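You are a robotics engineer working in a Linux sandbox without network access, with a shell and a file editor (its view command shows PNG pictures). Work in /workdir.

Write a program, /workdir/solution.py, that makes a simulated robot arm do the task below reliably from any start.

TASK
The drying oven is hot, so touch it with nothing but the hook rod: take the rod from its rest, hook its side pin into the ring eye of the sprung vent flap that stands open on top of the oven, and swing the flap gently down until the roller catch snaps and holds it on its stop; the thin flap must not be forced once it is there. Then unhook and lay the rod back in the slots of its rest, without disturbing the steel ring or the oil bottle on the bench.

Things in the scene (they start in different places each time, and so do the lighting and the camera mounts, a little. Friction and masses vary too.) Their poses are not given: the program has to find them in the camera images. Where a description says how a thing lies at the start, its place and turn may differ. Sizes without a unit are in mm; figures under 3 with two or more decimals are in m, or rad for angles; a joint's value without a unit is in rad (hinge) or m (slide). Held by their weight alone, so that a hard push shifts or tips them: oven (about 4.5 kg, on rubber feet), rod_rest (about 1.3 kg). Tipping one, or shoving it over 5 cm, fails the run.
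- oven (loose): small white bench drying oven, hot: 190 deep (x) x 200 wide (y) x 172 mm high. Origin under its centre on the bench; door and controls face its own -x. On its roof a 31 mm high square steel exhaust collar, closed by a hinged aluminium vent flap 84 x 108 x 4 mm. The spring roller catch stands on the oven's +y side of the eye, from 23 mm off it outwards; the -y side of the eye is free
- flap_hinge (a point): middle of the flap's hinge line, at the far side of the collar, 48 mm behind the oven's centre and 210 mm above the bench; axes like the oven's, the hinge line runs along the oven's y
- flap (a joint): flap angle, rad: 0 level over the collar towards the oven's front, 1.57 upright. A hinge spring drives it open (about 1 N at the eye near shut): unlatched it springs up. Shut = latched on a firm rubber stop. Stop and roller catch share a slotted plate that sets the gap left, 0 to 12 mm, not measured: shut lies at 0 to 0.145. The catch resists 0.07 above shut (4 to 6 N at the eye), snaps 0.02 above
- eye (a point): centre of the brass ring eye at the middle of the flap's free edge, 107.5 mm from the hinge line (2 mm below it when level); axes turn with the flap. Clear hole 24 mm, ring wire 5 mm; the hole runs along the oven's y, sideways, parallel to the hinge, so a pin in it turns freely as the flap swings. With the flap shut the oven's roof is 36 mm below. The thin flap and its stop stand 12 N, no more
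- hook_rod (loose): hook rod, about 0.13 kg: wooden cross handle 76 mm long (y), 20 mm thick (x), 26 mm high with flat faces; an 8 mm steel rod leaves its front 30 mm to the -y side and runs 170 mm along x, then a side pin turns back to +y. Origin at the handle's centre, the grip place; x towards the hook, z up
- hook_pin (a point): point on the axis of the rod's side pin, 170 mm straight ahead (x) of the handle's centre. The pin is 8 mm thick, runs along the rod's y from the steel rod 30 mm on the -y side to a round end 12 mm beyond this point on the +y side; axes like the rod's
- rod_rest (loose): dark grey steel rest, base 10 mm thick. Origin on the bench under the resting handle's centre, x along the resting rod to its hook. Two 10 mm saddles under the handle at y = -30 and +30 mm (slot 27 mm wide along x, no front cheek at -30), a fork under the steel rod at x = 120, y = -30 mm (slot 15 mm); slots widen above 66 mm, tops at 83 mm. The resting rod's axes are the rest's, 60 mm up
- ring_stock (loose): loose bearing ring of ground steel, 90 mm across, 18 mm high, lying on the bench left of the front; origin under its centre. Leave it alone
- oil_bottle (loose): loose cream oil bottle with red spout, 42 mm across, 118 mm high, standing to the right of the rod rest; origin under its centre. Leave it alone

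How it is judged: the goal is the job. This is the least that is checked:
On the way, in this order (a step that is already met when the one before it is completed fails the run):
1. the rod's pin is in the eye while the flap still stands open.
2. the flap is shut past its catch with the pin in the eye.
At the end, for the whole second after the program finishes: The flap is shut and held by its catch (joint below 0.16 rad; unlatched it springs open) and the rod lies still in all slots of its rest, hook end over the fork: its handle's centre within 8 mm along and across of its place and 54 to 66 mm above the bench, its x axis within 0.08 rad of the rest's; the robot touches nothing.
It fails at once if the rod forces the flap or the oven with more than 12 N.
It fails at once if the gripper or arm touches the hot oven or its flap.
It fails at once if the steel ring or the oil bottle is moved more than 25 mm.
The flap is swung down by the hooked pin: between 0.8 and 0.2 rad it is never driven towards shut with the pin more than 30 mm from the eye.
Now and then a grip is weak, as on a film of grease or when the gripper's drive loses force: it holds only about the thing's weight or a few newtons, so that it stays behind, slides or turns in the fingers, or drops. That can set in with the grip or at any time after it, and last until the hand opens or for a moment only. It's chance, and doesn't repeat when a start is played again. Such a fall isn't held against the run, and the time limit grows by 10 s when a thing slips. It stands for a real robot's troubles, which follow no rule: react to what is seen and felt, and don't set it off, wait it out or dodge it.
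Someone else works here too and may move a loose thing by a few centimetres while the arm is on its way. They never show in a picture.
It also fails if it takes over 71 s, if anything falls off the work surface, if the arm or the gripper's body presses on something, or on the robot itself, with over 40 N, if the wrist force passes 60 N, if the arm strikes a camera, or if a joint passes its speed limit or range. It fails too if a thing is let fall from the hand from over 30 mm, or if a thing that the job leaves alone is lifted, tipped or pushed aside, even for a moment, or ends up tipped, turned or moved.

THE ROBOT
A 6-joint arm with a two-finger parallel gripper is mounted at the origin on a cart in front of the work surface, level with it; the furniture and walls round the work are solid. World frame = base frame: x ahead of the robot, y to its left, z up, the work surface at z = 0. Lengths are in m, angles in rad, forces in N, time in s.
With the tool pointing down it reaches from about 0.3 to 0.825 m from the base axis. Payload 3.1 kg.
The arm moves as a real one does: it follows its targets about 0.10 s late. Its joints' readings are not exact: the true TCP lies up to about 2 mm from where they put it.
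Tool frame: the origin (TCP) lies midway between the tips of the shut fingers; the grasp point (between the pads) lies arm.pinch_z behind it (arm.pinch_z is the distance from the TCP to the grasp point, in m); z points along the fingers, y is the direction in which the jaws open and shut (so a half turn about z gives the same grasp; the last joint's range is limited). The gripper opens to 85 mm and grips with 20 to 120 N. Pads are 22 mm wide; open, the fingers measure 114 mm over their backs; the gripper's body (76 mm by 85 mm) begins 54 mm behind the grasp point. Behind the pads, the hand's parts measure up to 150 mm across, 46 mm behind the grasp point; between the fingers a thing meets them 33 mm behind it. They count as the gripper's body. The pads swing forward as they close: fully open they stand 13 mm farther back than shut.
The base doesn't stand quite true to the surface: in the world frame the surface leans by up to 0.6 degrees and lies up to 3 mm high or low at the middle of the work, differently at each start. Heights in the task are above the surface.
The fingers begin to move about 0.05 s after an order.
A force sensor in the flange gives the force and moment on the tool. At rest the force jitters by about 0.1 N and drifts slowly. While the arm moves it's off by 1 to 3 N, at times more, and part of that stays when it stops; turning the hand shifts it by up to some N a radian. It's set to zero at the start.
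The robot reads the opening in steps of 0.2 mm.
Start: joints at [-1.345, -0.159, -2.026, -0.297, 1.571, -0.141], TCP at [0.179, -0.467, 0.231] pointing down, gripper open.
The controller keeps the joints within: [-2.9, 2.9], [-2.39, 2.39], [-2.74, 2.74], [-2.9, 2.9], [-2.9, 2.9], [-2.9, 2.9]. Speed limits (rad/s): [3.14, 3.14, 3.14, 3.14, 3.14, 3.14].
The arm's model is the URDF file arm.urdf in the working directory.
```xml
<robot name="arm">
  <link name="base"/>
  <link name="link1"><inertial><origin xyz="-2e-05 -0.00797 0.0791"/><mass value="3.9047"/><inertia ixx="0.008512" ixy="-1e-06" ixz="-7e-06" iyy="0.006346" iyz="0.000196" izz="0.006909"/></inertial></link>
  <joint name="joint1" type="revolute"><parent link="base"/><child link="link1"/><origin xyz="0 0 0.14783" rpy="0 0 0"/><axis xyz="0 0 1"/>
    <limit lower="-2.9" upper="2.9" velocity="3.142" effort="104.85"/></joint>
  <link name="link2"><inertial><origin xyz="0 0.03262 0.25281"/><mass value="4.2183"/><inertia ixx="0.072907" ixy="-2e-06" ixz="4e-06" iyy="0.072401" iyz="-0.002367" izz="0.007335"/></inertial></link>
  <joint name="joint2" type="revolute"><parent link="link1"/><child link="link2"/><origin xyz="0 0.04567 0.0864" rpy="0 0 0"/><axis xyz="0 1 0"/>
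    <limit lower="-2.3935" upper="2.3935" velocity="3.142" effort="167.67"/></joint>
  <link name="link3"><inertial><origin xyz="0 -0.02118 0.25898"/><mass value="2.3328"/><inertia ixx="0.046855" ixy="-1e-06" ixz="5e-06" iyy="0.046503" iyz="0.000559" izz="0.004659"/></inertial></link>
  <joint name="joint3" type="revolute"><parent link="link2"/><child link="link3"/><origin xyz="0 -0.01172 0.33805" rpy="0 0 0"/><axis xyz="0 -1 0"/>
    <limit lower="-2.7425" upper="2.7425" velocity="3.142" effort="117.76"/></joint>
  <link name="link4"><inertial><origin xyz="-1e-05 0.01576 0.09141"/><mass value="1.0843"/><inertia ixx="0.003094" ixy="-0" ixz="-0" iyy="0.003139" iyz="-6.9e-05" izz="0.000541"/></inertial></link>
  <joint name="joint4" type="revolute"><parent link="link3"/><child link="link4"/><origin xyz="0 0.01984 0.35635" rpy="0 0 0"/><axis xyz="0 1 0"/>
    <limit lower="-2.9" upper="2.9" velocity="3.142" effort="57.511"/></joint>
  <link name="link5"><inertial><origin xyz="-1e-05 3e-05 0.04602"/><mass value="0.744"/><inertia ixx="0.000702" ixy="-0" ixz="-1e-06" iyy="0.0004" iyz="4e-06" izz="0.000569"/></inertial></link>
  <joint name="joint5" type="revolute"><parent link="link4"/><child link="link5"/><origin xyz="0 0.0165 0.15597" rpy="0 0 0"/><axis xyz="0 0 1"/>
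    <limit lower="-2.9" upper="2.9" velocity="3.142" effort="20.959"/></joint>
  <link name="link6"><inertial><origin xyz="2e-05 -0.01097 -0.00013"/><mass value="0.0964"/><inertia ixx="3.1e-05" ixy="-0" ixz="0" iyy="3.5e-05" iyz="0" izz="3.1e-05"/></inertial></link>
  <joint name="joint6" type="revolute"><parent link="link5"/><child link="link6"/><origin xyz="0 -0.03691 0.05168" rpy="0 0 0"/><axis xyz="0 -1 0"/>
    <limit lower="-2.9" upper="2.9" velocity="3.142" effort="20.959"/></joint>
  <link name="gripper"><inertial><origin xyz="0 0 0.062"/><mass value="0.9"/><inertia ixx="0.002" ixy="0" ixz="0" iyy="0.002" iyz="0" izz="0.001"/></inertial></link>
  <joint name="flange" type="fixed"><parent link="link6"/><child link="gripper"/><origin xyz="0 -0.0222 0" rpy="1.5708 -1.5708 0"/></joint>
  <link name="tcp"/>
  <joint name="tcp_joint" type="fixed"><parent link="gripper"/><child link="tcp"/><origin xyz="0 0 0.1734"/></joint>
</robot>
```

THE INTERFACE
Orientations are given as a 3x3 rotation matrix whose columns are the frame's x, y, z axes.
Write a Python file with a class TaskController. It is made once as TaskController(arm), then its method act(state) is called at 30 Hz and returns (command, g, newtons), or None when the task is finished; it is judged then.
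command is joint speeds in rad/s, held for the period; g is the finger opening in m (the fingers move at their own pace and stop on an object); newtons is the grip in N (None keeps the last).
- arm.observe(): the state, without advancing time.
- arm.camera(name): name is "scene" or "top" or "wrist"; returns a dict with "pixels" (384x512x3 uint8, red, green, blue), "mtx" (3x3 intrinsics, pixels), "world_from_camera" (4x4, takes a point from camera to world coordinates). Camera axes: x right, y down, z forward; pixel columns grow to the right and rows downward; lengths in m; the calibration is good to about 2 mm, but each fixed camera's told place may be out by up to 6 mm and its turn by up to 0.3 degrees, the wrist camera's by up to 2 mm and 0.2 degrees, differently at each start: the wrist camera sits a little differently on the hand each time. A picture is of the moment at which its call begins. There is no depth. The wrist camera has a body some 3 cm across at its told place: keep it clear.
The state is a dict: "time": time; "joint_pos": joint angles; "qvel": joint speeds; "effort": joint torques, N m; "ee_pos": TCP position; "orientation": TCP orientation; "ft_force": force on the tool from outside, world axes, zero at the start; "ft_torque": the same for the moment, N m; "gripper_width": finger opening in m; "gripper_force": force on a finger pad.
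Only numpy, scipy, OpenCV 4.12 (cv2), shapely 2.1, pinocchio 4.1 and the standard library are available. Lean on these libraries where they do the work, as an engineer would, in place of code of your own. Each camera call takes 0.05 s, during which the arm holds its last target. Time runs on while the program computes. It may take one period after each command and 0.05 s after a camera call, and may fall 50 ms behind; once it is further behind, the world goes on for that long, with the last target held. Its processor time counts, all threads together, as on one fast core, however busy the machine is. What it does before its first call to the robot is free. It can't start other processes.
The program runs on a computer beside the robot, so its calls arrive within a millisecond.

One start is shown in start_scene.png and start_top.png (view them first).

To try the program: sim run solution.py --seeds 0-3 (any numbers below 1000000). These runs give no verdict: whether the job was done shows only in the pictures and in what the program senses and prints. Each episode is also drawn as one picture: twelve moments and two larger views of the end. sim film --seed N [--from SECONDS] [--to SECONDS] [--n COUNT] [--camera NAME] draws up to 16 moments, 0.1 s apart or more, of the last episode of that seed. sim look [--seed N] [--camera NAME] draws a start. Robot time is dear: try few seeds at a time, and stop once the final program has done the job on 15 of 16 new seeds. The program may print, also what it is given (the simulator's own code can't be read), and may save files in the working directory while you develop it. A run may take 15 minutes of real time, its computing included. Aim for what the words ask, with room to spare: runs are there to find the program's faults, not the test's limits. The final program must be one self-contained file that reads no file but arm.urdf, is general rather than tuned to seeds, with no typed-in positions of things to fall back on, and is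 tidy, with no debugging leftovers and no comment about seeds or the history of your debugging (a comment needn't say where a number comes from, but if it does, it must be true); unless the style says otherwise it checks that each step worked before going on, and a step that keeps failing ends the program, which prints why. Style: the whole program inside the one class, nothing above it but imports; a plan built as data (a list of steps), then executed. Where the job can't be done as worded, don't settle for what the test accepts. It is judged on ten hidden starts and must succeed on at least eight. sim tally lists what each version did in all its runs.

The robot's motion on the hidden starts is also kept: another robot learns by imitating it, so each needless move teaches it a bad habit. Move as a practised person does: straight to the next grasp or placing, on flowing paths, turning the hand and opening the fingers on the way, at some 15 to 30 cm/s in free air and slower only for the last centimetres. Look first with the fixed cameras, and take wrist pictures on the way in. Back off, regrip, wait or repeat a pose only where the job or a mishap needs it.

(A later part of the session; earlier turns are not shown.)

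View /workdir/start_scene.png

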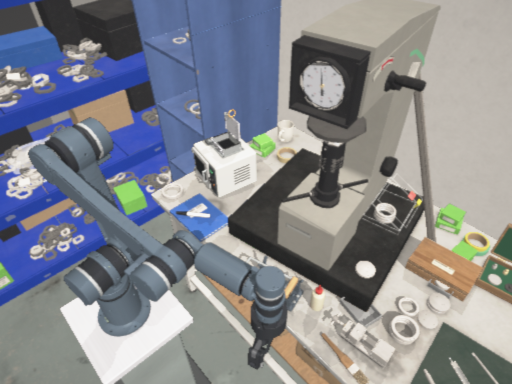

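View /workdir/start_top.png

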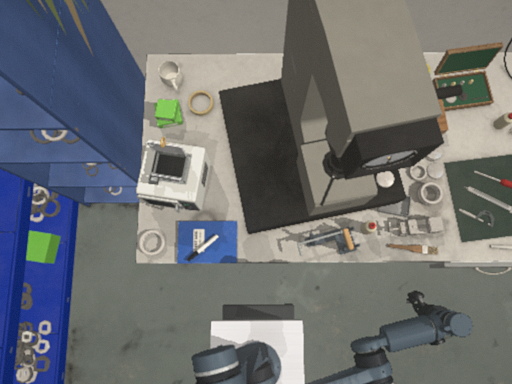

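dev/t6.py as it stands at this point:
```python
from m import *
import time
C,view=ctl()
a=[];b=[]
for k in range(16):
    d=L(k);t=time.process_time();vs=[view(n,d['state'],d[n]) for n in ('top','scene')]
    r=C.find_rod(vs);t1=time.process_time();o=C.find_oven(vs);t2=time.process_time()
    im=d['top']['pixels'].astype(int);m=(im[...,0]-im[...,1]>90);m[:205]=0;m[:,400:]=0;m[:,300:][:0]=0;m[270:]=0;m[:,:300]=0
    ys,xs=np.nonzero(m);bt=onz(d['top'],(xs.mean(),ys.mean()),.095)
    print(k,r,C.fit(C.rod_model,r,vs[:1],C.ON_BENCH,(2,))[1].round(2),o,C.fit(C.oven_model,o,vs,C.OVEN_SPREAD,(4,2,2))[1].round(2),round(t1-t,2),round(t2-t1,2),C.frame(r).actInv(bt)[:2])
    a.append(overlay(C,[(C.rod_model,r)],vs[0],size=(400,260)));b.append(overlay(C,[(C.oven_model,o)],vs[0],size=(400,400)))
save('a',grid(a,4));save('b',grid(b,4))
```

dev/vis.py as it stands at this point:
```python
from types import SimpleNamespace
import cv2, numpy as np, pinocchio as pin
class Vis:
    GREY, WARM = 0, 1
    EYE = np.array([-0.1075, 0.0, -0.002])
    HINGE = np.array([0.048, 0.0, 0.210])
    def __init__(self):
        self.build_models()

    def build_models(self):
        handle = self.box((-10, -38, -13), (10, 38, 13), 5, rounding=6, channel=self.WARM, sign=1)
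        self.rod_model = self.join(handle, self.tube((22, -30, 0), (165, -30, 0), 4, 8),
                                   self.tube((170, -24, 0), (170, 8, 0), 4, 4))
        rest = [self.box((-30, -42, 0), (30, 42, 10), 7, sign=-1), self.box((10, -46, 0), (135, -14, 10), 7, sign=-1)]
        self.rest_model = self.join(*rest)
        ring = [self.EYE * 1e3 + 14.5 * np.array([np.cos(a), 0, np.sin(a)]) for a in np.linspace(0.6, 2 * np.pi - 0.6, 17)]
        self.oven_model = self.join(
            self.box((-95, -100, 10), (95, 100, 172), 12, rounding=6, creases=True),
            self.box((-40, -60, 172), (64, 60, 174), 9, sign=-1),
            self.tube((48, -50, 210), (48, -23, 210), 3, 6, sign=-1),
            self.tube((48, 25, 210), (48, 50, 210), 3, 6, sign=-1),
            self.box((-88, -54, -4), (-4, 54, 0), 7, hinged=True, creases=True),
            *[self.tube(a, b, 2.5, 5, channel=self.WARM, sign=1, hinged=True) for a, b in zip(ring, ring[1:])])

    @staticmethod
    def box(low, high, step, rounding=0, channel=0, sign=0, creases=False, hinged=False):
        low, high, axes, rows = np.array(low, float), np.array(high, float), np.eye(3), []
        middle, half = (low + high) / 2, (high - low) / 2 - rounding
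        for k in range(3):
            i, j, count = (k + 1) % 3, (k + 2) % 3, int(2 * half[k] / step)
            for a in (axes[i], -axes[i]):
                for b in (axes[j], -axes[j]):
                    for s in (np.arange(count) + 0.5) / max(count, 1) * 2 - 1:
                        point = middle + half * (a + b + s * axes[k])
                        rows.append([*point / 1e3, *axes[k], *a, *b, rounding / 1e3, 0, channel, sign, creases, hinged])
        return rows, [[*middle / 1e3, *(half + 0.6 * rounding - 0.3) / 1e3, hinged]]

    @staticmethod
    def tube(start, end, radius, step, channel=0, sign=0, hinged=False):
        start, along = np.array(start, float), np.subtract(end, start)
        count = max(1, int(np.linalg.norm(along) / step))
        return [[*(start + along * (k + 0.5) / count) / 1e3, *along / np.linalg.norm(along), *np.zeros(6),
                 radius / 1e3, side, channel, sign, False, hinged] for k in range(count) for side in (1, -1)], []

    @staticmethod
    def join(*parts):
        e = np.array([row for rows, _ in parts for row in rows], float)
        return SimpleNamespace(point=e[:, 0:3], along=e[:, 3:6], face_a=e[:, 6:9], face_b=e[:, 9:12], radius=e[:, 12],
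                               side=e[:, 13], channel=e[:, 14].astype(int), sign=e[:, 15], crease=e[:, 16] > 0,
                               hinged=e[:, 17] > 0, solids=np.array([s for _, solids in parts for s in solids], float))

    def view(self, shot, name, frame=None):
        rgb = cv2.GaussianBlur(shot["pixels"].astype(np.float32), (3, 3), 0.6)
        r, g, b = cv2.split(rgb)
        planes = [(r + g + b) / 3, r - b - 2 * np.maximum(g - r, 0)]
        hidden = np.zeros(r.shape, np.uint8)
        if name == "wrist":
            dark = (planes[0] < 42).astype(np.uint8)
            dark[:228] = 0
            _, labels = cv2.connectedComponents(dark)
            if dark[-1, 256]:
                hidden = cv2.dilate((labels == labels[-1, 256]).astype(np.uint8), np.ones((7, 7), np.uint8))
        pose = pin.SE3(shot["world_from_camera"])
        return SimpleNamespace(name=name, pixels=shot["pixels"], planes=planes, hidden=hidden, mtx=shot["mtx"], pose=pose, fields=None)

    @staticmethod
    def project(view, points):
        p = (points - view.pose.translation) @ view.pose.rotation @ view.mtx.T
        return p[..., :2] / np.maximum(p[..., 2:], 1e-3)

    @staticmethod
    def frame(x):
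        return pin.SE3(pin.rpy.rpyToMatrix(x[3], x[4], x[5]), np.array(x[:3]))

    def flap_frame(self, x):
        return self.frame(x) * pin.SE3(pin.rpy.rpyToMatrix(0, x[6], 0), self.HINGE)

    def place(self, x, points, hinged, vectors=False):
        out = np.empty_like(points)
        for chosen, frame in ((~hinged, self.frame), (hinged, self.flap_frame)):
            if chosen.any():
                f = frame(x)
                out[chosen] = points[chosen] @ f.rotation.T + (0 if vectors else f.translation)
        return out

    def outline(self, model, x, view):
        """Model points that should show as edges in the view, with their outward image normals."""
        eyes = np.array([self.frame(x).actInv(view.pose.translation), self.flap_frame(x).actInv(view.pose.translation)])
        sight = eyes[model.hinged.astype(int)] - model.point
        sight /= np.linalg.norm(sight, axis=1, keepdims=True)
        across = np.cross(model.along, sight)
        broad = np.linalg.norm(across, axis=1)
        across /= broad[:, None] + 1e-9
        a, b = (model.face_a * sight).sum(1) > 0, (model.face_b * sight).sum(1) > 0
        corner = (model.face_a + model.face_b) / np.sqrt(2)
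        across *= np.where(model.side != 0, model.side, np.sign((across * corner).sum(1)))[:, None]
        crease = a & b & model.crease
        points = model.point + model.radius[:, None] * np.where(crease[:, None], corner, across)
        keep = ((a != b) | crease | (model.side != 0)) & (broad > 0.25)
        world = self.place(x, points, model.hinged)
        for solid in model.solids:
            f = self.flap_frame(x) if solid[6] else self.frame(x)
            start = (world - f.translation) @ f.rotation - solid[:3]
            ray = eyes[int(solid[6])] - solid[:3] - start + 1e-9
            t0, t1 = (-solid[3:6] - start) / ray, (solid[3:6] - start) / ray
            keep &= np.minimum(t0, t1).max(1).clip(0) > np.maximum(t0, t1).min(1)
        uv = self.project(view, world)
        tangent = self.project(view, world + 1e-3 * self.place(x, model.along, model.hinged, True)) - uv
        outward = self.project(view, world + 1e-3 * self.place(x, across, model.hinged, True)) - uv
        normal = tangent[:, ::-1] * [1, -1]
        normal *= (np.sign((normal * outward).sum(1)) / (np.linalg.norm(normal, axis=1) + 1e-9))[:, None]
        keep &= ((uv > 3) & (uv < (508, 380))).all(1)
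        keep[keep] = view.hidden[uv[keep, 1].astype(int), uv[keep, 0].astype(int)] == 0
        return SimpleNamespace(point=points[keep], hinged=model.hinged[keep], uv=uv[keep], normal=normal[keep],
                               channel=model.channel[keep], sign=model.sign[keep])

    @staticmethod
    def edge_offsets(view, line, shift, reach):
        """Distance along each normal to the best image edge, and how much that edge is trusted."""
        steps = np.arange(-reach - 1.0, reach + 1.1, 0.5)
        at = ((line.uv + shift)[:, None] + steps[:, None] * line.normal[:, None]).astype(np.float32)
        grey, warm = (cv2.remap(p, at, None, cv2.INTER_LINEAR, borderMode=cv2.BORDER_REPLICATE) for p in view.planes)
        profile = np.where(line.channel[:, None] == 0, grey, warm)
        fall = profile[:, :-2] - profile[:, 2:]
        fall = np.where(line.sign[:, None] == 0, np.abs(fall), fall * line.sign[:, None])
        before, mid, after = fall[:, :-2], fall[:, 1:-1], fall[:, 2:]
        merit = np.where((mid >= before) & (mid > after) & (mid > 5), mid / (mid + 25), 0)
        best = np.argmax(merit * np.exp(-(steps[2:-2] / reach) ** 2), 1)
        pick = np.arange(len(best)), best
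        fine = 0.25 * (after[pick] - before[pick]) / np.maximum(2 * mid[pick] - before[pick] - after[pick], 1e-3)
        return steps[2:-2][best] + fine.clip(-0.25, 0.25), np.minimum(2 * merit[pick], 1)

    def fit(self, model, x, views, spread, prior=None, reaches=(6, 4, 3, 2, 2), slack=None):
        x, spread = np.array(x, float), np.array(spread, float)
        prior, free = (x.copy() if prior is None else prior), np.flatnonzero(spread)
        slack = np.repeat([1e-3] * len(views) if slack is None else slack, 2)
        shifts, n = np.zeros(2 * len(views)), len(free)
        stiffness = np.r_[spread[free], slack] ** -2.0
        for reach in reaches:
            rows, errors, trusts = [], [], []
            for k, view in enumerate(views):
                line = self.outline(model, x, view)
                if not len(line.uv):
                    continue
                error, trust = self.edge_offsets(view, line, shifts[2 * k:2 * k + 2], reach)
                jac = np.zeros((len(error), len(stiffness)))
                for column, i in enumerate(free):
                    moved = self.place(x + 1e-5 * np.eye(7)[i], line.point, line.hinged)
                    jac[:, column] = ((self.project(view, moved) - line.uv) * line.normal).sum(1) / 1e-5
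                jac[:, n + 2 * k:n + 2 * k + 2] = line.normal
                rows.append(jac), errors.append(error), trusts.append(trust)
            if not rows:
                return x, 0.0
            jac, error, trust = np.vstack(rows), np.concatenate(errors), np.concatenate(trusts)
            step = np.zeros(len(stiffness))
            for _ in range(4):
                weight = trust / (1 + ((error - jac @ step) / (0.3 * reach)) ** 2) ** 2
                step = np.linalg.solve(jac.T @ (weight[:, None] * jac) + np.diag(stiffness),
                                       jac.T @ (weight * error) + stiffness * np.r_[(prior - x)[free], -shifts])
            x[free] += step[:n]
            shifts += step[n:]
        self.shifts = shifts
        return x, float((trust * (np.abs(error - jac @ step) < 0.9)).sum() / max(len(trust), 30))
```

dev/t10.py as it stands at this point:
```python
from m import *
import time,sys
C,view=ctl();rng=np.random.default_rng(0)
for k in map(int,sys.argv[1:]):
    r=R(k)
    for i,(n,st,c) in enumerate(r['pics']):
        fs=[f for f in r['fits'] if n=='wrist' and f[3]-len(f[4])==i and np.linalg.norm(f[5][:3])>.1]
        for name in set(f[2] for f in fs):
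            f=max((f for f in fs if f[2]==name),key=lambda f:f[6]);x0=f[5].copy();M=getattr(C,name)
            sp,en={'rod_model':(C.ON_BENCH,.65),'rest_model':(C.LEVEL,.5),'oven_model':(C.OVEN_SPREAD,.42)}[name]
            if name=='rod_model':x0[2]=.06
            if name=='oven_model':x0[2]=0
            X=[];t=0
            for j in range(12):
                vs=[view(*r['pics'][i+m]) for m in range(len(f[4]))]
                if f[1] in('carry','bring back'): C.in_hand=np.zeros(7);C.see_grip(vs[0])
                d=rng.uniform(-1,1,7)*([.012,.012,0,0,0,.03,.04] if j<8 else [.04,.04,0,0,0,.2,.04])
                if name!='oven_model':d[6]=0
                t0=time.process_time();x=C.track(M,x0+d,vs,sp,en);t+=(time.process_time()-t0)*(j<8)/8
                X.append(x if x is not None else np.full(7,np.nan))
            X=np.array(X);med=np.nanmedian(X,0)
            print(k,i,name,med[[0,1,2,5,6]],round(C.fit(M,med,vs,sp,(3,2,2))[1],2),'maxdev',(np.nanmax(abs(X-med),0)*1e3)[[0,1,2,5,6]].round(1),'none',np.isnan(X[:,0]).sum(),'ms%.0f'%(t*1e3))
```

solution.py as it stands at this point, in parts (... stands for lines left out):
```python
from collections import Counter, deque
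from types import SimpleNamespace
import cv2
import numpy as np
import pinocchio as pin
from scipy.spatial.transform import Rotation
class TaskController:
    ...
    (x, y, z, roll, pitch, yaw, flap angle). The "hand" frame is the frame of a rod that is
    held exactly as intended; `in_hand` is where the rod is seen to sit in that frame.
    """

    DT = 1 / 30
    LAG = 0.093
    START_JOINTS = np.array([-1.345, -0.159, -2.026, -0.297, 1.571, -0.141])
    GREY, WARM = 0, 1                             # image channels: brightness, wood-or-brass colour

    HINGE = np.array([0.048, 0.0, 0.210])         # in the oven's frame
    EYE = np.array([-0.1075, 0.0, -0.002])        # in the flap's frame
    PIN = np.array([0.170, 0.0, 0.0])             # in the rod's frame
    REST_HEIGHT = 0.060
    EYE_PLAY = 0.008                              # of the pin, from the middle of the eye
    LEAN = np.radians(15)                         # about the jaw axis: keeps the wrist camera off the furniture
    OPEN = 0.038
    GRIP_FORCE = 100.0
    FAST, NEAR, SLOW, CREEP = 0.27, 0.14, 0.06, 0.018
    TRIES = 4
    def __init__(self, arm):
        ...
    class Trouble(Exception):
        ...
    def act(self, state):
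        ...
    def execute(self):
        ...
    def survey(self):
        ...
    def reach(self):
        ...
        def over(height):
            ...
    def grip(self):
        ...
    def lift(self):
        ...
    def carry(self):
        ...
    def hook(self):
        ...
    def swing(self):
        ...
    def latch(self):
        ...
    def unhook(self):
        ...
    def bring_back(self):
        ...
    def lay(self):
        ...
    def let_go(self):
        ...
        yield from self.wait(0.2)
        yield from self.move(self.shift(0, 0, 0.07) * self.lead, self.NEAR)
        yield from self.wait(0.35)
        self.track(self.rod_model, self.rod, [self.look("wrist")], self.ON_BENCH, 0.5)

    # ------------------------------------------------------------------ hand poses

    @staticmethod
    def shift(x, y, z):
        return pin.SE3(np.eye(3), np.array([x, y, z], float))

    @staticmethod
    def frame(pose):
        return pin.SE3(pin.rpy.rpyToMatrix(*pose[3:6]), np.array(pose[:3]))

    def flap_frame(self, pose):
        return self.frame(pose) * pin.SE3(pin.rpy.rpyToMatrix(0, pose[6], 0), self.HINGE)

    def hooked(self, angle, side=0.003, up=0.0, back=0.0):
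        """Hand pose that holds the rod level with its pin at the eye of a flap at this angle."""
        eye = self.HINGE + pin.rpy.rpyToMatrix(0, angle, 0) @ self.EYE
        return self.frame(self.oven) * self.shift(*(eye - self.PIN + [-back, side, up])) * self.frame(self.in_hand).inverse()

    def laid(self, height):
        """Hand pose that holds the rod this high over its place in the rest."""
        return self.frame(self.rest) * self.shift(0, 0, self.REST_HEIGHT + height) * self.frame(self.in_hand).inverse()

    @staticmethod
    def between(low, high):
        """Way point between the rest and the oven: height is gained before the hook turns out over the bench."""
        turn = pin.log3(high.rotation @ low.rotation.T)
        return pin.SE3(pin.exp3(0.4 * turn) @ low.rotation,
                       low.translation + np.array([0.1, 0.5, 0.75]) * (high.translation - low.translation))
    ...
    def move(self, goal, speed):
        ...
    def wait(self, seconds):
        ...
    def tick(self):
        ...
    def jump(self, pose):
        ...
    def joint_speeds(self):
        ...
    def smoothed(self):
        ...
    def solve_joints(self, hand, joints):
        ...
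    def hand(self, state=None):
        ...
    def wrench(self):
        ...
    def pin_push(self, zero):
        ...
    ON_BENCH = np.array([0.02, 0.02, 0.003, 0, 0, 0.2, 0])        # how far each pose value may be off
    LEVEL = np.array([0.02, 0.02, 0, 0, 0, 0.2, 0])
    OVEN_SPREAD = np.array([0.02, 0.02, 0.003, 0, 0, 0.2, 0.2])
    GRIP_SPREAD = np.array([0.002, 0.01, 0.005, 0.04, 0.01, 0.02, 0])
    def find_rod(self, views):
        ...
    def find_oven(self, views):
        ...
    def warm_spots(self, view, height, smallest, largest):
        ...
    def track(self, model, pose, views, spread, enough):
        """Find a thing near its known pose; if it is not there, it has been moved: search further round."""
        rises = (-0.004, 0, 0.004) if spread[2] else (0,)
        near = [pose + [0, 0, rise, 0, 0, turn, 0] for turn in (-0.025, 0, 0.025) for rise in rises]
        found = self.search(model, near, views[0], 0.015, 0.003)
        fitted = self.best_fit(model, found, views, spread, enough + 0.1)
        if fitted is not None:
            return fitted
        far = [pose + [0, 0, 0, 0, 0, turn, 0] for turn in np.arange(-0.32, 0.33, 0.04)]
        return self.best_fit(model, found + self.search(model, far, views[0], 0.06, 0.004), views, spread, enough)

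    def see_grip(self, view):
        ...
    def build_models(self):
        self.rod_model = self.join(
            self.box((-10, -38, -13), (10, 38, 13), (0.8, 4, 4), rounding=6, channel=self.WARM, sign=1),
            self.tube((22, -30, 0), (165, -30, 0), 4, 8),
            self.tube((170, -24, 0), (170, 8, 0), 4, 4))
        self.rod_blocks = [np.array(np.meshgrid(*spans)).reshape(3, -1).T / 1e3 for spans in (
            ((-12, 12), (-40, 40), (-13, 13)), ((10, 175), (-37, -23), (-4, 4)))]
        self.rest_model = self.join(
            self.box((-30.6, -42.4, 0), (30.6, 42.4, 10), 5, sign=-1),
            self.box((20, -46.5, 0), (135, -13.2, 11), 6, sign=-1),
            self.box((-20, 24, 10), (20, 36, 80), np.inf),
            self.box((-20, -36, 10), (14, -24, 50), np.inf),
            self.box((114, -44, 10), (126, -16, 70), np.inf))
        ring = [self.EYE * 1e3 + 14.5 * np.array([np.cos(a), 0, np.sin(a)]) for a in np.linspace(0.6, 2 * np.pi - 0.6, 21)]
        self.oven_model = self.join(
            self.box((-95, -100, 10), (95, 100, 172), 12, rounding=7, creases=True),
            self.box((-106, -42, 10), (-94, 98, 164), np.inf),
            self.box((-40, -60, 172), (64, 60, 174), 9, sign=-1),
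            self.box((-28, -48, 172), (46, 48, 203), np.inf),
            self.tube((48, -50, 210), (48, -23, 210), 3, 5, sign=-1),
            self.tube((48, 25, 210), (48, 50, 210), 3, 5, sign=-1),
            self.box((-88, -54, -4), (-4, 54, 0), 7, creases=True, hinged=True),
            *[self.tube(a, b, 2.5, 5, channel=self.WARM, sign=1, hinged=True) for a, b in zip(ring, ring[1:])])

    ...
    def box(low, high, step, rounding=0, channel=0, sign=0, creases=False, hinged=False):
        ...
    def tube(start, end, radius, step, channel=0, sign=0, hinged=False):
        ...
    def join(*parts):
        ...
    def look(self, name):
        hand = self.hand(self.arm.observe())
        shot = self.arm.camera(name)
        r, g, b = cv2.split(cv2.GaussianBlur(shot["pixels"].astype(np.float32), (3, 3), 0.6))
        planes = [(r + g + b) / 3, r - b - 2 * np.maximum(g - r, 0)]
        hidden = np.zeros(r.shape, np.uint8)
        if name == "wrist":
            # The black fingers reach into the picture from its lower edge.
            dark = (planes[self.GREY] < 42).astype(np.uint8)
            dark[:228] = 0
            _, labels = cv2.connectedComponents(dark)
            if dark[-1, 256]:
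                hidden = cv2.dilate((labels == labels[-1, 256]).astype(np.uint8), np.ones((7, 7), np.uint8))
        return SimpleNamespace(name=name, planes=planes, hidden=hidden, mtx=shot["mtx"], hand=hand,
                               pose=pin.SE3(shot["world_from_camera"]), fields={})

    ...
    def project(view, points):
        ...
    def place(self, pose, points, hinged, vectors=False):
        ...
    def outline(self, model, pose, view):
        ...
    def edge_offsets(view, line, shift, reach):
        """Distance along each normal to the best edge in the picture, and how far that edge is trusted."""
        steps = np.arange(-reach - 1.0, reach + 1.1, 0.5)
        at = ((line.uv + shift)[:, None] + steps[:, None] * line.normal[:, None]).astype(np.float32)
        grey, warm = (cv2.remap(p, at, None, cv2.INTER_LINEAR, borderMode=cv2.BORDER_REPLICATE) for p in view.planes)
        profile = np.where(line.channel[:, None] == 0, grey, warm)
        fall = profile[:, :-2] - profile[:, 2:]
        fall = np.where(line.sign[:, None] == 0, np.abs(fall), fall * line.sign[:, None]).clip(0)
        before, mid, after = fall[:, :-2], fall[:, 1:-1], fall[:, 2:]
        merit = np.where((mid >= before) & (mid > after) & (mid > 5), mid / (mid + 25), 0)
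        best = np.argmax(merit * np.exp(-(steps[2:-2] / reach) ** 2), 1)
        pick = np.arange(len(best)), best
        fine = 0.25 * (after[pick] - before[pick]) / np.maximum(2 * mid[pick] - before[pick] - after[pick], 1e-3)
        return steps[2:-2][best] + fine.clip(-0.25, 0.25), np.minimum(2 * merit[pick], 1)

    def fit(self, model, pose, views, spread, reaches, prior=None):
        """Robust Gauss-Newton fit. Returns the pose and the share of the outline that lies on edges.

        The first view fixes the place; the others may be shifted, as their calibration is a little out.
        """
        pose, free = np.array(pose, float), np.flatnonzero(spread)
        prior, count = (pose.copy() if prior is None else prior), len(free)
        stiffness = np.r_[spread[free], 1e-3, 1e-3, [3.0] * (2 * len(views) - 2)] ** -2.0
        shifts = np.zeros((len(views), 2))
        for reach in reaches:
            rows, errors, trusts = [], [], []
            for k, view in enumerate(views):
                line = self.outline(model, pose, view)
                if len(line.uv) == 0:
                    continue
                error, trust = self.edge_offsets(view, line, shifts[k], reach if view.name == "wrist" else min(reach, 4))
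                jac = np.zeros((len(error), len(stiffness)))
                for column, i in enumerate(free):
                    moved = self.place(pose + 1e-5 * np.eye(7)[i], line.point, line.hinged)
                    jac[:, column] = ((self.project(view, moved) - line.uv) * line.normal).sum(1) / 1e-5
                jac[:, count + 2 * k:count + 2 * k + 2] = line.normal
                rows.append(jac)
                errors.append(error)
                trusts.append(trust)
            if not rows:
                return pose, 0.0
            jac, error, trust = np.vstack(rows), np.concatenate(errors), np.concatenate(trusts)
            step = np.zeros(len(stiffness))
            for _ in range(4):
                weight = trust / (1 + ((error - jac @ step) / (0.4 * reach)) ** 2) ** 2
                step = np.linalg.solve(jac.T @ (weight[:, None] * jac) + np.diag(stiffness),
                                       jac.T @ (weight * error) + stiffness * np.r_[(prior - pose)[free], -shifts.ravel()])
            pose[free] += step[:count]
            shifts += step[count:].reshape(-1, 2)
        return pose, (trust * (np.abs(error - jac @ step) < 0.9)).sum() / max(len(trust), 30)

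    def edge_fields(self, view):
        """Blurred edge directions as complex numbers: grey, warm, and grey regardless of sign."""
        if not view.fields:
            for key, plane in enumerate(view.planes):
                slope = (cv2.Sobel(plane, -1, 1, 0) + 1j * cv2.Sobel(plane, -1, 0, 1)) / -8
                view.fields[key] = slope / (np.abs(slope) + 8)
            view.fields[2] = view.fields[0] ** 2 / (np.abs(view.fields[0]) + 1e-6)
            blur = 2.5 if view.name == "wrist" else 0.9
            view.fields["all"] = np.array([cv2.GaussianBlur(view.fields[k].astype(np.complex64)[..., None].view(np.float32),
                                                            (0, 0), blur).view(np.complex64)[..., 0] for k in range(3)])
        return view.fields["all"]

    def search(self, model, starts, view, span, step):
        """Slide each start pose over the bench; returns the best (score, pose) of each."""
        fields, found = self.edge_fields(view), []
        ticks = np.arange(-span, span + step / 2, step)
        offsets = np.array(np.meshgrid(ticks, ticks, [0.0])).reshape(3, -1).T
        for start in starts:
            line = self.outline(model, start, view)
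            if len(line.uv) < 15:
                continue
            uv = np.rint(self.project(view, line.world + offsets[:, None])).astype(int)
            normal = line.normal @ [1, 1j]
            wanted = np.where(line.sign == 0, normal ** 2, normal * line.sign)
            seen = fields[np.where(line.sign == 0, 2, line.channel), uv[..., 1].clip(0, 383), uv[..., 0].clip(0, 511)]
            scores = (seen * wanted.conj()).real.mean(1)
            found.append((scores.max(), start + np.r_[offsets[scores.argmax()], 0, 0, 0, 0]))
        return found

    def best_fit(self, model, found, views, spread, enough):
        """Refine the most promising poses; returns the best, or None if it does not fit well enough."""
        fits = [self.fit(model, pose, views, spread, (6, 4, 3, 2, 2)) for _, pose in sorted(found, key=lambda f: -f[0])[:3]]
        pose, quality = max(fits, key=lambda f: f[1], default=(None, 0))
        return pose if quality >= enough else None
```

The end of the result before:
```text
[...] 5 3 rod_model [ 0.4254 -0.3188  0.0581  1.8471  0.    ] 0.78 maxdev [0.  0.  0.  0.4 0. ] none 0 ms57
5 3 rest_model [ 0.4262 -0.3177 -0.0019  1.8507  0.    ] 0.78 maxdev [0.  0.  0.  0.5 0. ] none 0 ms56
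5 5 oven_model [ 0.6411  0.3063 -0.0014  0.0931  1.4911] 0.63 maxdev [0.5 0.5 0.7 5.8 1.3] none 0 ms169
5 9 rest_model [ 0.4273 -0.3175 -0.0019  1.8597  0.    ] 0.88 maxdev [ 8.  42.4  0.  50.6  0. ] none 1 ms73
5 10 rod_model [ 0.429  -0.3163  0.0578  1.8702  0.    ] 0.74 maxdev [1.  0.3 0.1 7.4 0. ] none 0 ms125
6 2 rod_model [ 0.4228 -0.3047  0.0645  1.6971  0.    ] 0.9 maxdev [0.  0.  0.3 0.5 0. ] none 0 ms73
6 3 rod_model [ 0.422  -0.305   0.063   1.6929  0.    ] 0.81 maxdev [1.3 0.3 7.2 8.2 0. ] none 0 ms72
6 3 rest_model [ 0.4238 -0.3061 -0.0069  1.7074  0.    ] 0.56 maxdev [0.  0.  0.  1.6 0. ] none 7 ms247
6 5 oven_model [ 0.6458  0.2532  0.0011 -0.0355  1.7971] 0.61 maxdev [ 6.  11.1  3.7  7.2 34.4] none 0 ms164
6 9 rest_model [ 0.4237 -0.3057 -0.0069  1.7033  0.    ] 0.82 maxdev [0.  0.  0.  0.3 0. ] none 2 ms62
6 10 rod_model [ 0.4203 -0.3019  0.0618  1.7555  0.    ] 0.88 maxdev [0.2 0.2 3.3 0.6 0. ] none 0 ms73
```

```bash
cd /workdir; python3 - <<'E'
s=open('solution.py').read()
def rep(a,b):
    global s
    assert a in s,a
    s=s.replace(a,b)
rep("GREY, WARM = 0, 1                             # image channels: brightness, wood-or-brass colour","GREY, WARM, BLUE = 0, 1, 2                    # image channels: brightness, wood or brass, the rest's blue steel")
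rep("""        planes = [(r + g + b) / 3, r - b - 2 * np.maximum(g - r, 0)]
""","""        grey = (r + g + b) / 3
        planes = [grey, r - b - 2 * np.maximum(g - r, 0), 300 * (b - (r + 3 * g) / 4) / (grey + 25)]
""")
rep("(planes[self.GREY] < 42)","(grey < 42)")
rep("""        grey, warm = (cv2.remap(p, at, None, cv2.INTER_LINEAR, borderMode=cv2.BORDER_REPLICATE) for p in view.planes)
        profile = np.where(line.channel[:, None] == 0, grey, warm)
""","""        profiles = [cv2.remap(plane, at, None, cv2.INTER_LINEAR, borderMode=cv2.BORDER_REPLICATE) for plane in view.planes]
        profile = np.choose(line.channel[:, None], profiles)
""")
a=s.index("            self.box((-30.6"); b=s.index("            self.box((-20, 24, 10)")
s=s[:a]+"""            self.box((-30.6, -42.4, 0), (30.6, 42.4, 10), 4, channel=self.BLUE, sign=1),
            self.box((20, -46.5, 0), (135, -13.2, 11), 6, channel=self.BLUE, sign=1),
            self.tube((120, -43, 70), (120, -51, 80), 5.5, 2, sign=-1),
            self.tube((120, -17, 70), (120, -9, 80), 5.5, 2, sign=-1),
"""+s[b:]
rep("self.box((114, -44, 10), (126, -16, 70), np.inf)","self.box((115, -43, 10), (125, -17, 66), np.inf)")
rep("""        for reach in reaches:
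            rows, errors, trusts = [], [], []
""","""        for reach in reaches:
            rows, errors, trusts, channels = [], [], [], []
""")
rep("""                trusts.append(trust)
""","""                trusts.append(trust)
                channels.append(line.channel if k == 0 else np.full(len(error), -1))
""")
rep("""        return pose, (trust * (np.abs(error - jac @ step) < 0.9)).sum() / max(len(trust), 30)
""","""        hits, channel = trust * (np.abs(error - jac @ step) < 1.0), np.concatenate(channels)
        shares = [hits[channel == c].sum() / max((channel == c).sum(), 16) for c in np.unique(model.channel)]
        return pose, np.sqrt(np.prod(shares))
""")
a=s.index("    def edge_fields"); b=s.index("    def search")
s=s[:a]+'''    @staticmethod
    def edge_fields(view):
        """Blurred edge directions as complex numbers: one field per channel, then grey regardless of sign."""
        if view.fields is None:
            fields = []
            for plane in view.planes:
                across, down = cv2.Sobel(plane, -1, 1, 0), cv2.Sobel(plane, -1, 0, 1)
                scale = -1 / (cv2.magnitude(across, down) + 64)
                fields.append((across * scale, down * scale))
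            x, y = fields[0]
            length = cv2.magnitude(x, y) + 1e-6
            fields.append(((x * x - y * y) / length, 2 * x * y / length))
            blur = 2.0 if view.name == "wrist" else 0.9
            view.fields = np.array([cv2.GaussianBlur(cv2.merge(f), (0, 0), blur) for f in fields]).view(np.complex64)[..., 0]
        return view.fields

'''+s[b:]
rep("fields={})","fields=None)")
rep("np.where(line.sign == 0, 2, line.channel)","np.where(line.sign == 0, -1, line.channel)")
rep("scores = (seen * wanted.conj()).real.mean(1)","scores = (seen * wanted.conj()).real @ (1 / np.maximum(np.bincount(line.channel), 16)[line.channel])")
rep("""        near = [pose + [0, 0, rise, 0, 0, turn, 0] for turn in (-0.025, 0, 0.025) for rise in rises]
        found = self.search(model, near, views[0], 0.015, 0.003)
""","""        found = [max(self.search(model, [pose + [0, 0, rise, 0, 0, turn, 0] for turn in (-0.025, 0, 0.025)],
                                 views[0], 0.015, 0.002), key=lambda f: f[0], default=(0, pose)) for rise in rises]
""")
rep("self.fit(model, pose, views, spread, (6, 4, 3, 2, 2))","self.fit(model, pose, views, spread, (4, 3, 2, 2))")
open('solution.py','w').write(s)
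E
cd dev; python3 - <<'E'
s=open('t10.py').read()
s=s.replace("X.append(x if","Qs.append(C.fit(M,x,vs,sp,(2,))[1] if x is not None else 0);X.append(x if").replace("X=[];","X=[];Qs=[];")
s=s.replace("""'maxdev',(np.nanmax(abs(X-med),0)*1e3)[[0,1,2,5,6]].round(1),""","""'bad',[(j,(abs(X[j]-med)[:3].max()*1e3).round(1).item(),round(float(Qs[j]),2)) for j in range(12) if abs(X[j]-med)[:3].max()>.002],""")
s=s.replace("    if name=='oven_model':x0[2]=0","    if name=='oven_model':x0[2]=0\n            if name=='rest_model':x0[2]={0:.0035,6:.004}.get(k,x0[2])").replace("(C.ON_BENCH,.65)","(C.ON_BENCH,.6)")
open('t10.py','w').write(s)
E
python3 t10.py 0 1 2 3 4 5 6; python3 t6.py
```

```text
0 2 rod_model [ 0.4135 -0.1918  0.0635  1.8464  0.    ] 0.9 bad [] none 0 ms51
0 3 rod_model [ 0.4133 -0.1923  0.0639  1.8431  0.    ] 0.81 bad [(8, 3.6, 0.79), (11, 3.6, 0.8)] none 0 ms47
0 3 rest_model [ 0.4143 -0.1922  0.0035  1.8476  0.    ] 0.7 bad [] none 0 ms42
0 5 oven_model [ 0.635   0.2488  0.0014 -0.0313  1.7275] 0.72 bad [(2, 2.3, 0.71), (8, 2.4, 0.55)] none 1 ms161
0 8 rest_model [ 0.414  -0.1926  0.0035  1.8479  0.    ] 0.73 bad [] none 0 ms40
0 9 rod_model [ 0.4143 -0.1934  0.057   1.8549  0.    ] 0.79 bad [(0, 2.5, 0.78), (1, 2.5, 0.79), (2, 2.5, 0.78), (3, 2.5, 0.78), (4, 3.1, 0.79), (5, 2.5, 0.78), (6, 2.5, 0.78), (7, 2.6, 0.79), (8, 6.5, 0.77), (9, 2.5, 0.78), (10, 3.2, 0.79), (11, 3.0, 0.79)] none 0 ms73
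1 2 rod_model [ 0.4103 -0.3317  0.0571  1.6963  0.    ] 0.9 bad [(9, 3.5, 0.78)] none 0 ms79
1 3 rod_model [ 0.4105 -0.3318  0.057   1.6984  0.    ] 0.8 bad [(8, 2.8, 0.72), (9, 2.8, 0.72)] none 0 ms84
1 3 rest_model [ 0.4115 -0.3319 -0.0029  1.7012  0.    ] 0.66 bad [] none 0 ms48
2 2 rod_model [ 0.4245 -0.292   0.0572  1.7941  0.    ] 0.84 bad [(8, 5.7, 0.77), (10, 5.7, 0.77), (11, 5.7, 0.77)] none 0 ms78
2 3 rod_model [ 0.4242 -0.2925  0.0572  1.7949  0.    ] 0.83 bad [] none 0 ms86
2 3 rest_model [ 0.425  -0.293  -0.0027  1.7956  0.    ] 0.81 bad [] none 0 ms49
2 5 oven_model [ 0.6328  0.2509 -0.0019 -0.1549  1.6604] 0.72 bad [] none 0 ms174
2 9 rest_model [ 0.4249 -0.2932 -0.0027  1.7975  0.    ] 0.77 bad [] none 0 ms47
2 10 rod_model [ 0.4252 -0.2958  0.0582  1.7958  0.    ] 0.76 bad [(10, 5.4, 0.75)] none 0 ms78
3 2 rod_model [ 0.413  -0.3076  0.063   1.7733  0.    ] 0.82 bad [] none 0 ms63
3 3 rod_model [ 0.4128 -0.3076  0.0629  1.7724  0.    ] 0.85 bad [] none 0 ms71
3 3 rest_model [ 0.4134 -0.3081  0.0031  1.7761  0.    ] 0.78 bad [] none 0 ms37
3 5 oven_model [ 0.6364  0.2255  0.0007 -0.0419  1.6672] 0.79 bad [] none 0 ms157
3 9 rest_model [ 0.4123 -0.3081  0.0031  1.7687  0.    ] 0.67 bad [] none 0 ms35
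3 10 rod_model [ 0.4219 -0.3036  0.0627  1.774   0.    ] 0.84 bad [] none 0 ms75
4 2 rod_model [ 0.4276 -0.2639  0.0614  1.6802  0.    ] 0.94 bad [] none 0 ms73
4 3 rod_model [ 0.4274 -0.264   0.0615  1.6779  0.    ] 0.83 bad [] none 0 ms86
4 3 rest_model [ 0.4274 -0.2646  0.0016  1.6781  0.    ] 0.79 bad [] none 0 ms53
4 5 oven_model [ 0.6393  0.2292 -0.0014 -0.0581  1.5796] 0.71 bad [(0, 4.4, 0.66), (2, 3.7, 0.68), (3, 4.2, 0.66), (4, 4.5, 0.67), (5, 4.0, 0.67), (6, 4.6, 0.66), (7, 4.0, 0.66), (9, 3.3, 0.67), (10, 3.2, 0.66), (11, 3.3, 0.66)] none 0 ms182
4 9 rest_model [ 0.4272 -0.2648  0.0016  1.679   0.    ] 0.64 bad [] none 0 ms48
4 10 rod_model [ 0.4292 -0.2618  0.0614  1.6958  0.    ] 0.94 bad [] none 0 ms85
5 2 rod_model [ 0.4259 -0.3186  0.0579  1.8521  0.    ] 0.77 bad [(0, 2.8, 0.77), (3, 2.8, 0.77), (5, 2.8, 0.77)] none 0 ms83
5 3 rod_model [ 0.4254 -0.3188  0.0581  1.8471  0.    ] 0.77 bad [(8, 2.6, 0.69)] none 0 ms82
5 3 rest_model [ 0.4275 -0.3194 -0.0019  1.8597  0.    ] 0.74 bad [] none 0 ms43
5 5 oven_model [ 0.641   0.3061 -0.0011  0.0929  1.4911] 0.7 bad [] none 1 ms164
5 9 rest_model [ 0.4274 -0.3193 -0.0019  1.8595  0.    ] 0.73 bad [] none 0 ms45
5 10 rod_model [ 0.4289 -0.3164  0.0578  1.869   0.    ] 0.74 bad [(0, 2.5, 0.79), (8, 2.7, 0.69)] none 0 ms79
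6 2 rod_model [ 0.4228 -0.3047  0.0645  1.6972  0.    ] 0.88 bad [] none 0 ms71
6 3 rod_model [ 0.4226 -0.305   0.063   1.6967  0.    ] 0.8 bad [] none 0 ms87
6 3 rest_model [ 0.4231 -0.3051  0.004   1.6995  0.    ] 0.85 bad [] none 0 ms51
6 5 oven_model [ 0.6467  0.2534  0.0007 -0.0336  1.798 ] 0.77 bad [(0, 2.6, 0.81), (5, 2.5, 0.82), (7, 5.2, 0.8), (8, 2.1, 0.82), (9, 2.0, 0.76), (10, 2.5, 0.79)] none 0 ms181
6 9 rest_model [ 0.4229 -0.3046  0.004   1.6993  0.    ] 0.64 bad [] none 0 ms47
6 10 rod_model [ 0.4203 -0.3019  0.0618  1.756   0.    ] 0.88 bad [(3, 3.2, 0.85), (6, 3.2, 0.88)] none 0 ms63
0 [ 0.4165 -0.1908  0.0604  0.      0.      1.8317  0.    ] 0.93 [ 0.6393  0.2461  0.0011  0.      0.     -0.0267  1.7211] 0.63 0.21 0.28 [-0.1676  0.0574]
1 [ 0.4232 -0.2576  0.0596  0.      0.      1.6761  0.    ] 0.87 [ 0.6299  0.2338 -0.0024  0.      0.     -0.0525  1.6172] 0.65 0.17 0.46 [-0.1201 -0.0042]
2 [ 0.4286 -0.2898  0.0596  0.      0.      1.7861  0.    ] 0.83 [ 0.6346  0.2509  0.001   0.      0.     -0.1455  1.6741] 0.6 0.21 0.28 [-0.0885  0.0339]
3 [ 0.4097 -0.3368  0.0597  0.      0.      1.6899  0.    ] 0.91 [ 0.6094  0.2563 -0.0001  0.      0.      0.135   1.5145] 0.64 0.18 0.25 [-0.0809 -0.0146]
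4 [ 0.4045 -0.306   0.0597  0.      0.      1.7638  0.    ] 0.93 [ 0.6292  0.2244  0.0002  0.      0.     -0.0379  1.6743] 0.69 0.17 0.25 [-0.0888  0.0264]
5 [ 0.4213 -0.3171  0.0597  0.      0.      1.8524  0.    ] 0.83 [0.6288 0.3029 0.002  0.     0.     0.0972 1.5496] 0.56 0.21 0.22 [-0.0961  0.0186]
6 [ 0.4249 -0.3075  0.0601  0.      0.      1.6972  0.    ] 0.89 [ 0.6467  0.2491  0.0009  0.      0.     -0.0117  1.7607] 0.61 0.19 0.29 [-0.0892 -0.0349]
7 [ 0.4055 -0.1623  0.0599  0.      0.      1.752   0.    ] 0.86 [ 0.6369  0.2962  0.0021  0.      0.     -0.1618  1.5566] 0.73 0.13 0.29 [-0.236   0.0198]
8 [ 0.4097 -0.2178  0.0606  0.      0.      1.7517  0.    ] 0.91 [0.6213 0.2751 0.0001 0.     0.     0.1684 1.7195] 0.68 0.21 0.5 [-0.1691 -0.0078]
9 [ 0.4191 -0.2096  0.0601  0.      0.      1.8471  0.    ] 0.87 [ 0.6201  0.3163  0.0005  0.      0.     -0.0461  1.632 ] 0.65 0.26 0.53 [-0.1578  0.0184]
10 [ 0.4085 -0.2759  0.0602  0.      0.      1.7823  0.    ] 0.89 [ 0.6146  0.2477 -0.0001  0.      0.     -0.0341  1.5141] 0.63 0.2 0.31 [-0.1235  0.0298]
11 [ 0.429  -0.2647  0.0601  0.      0.      1.7442  0.    ] 0.91 [0.6369 0.2634 0.0005 0.     0.     0.1945 1.7011] 0.7 0.21 0.31 [-0.1018  0.0467]
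12 [ 0.4149 -0.3436  0.06    0.      0.      1.8219  0.    ] 0.9 [ 0.6284  0.2859  0.0018  0.      0.     -0.1099  1.5757] 0.66 0.22 0.5 [-0.084  -0.0453]
13 [ 0.4308 -0.2942  0.0604  0.      0.      1.8482  0.    ] 0.95 [ 0.6693  0.2473  0.0011  0.      0.     -0.1995  1.5196] 0.71 0.21 0.31 [-0.1065  0.0258]
14 [ 0.4136 -0.1941  0.06    0.      0.      1.777   0.    ] 0.87 [0.6606 0.2345 0.0005 0.     0.     0.0201 1.6602] 0.65 0.24 0.25 [-0.2055  0.0157]
15 [ 0.4305 -0.3323  0.0595  0.      0.      1.8478  0.    ] 0.85 [ 0.6186  0.2879  0.0022  0.      0.     -0.2428  1.6536] 0.66 0.21 0.44 [-0.0776 -0.0187]
```

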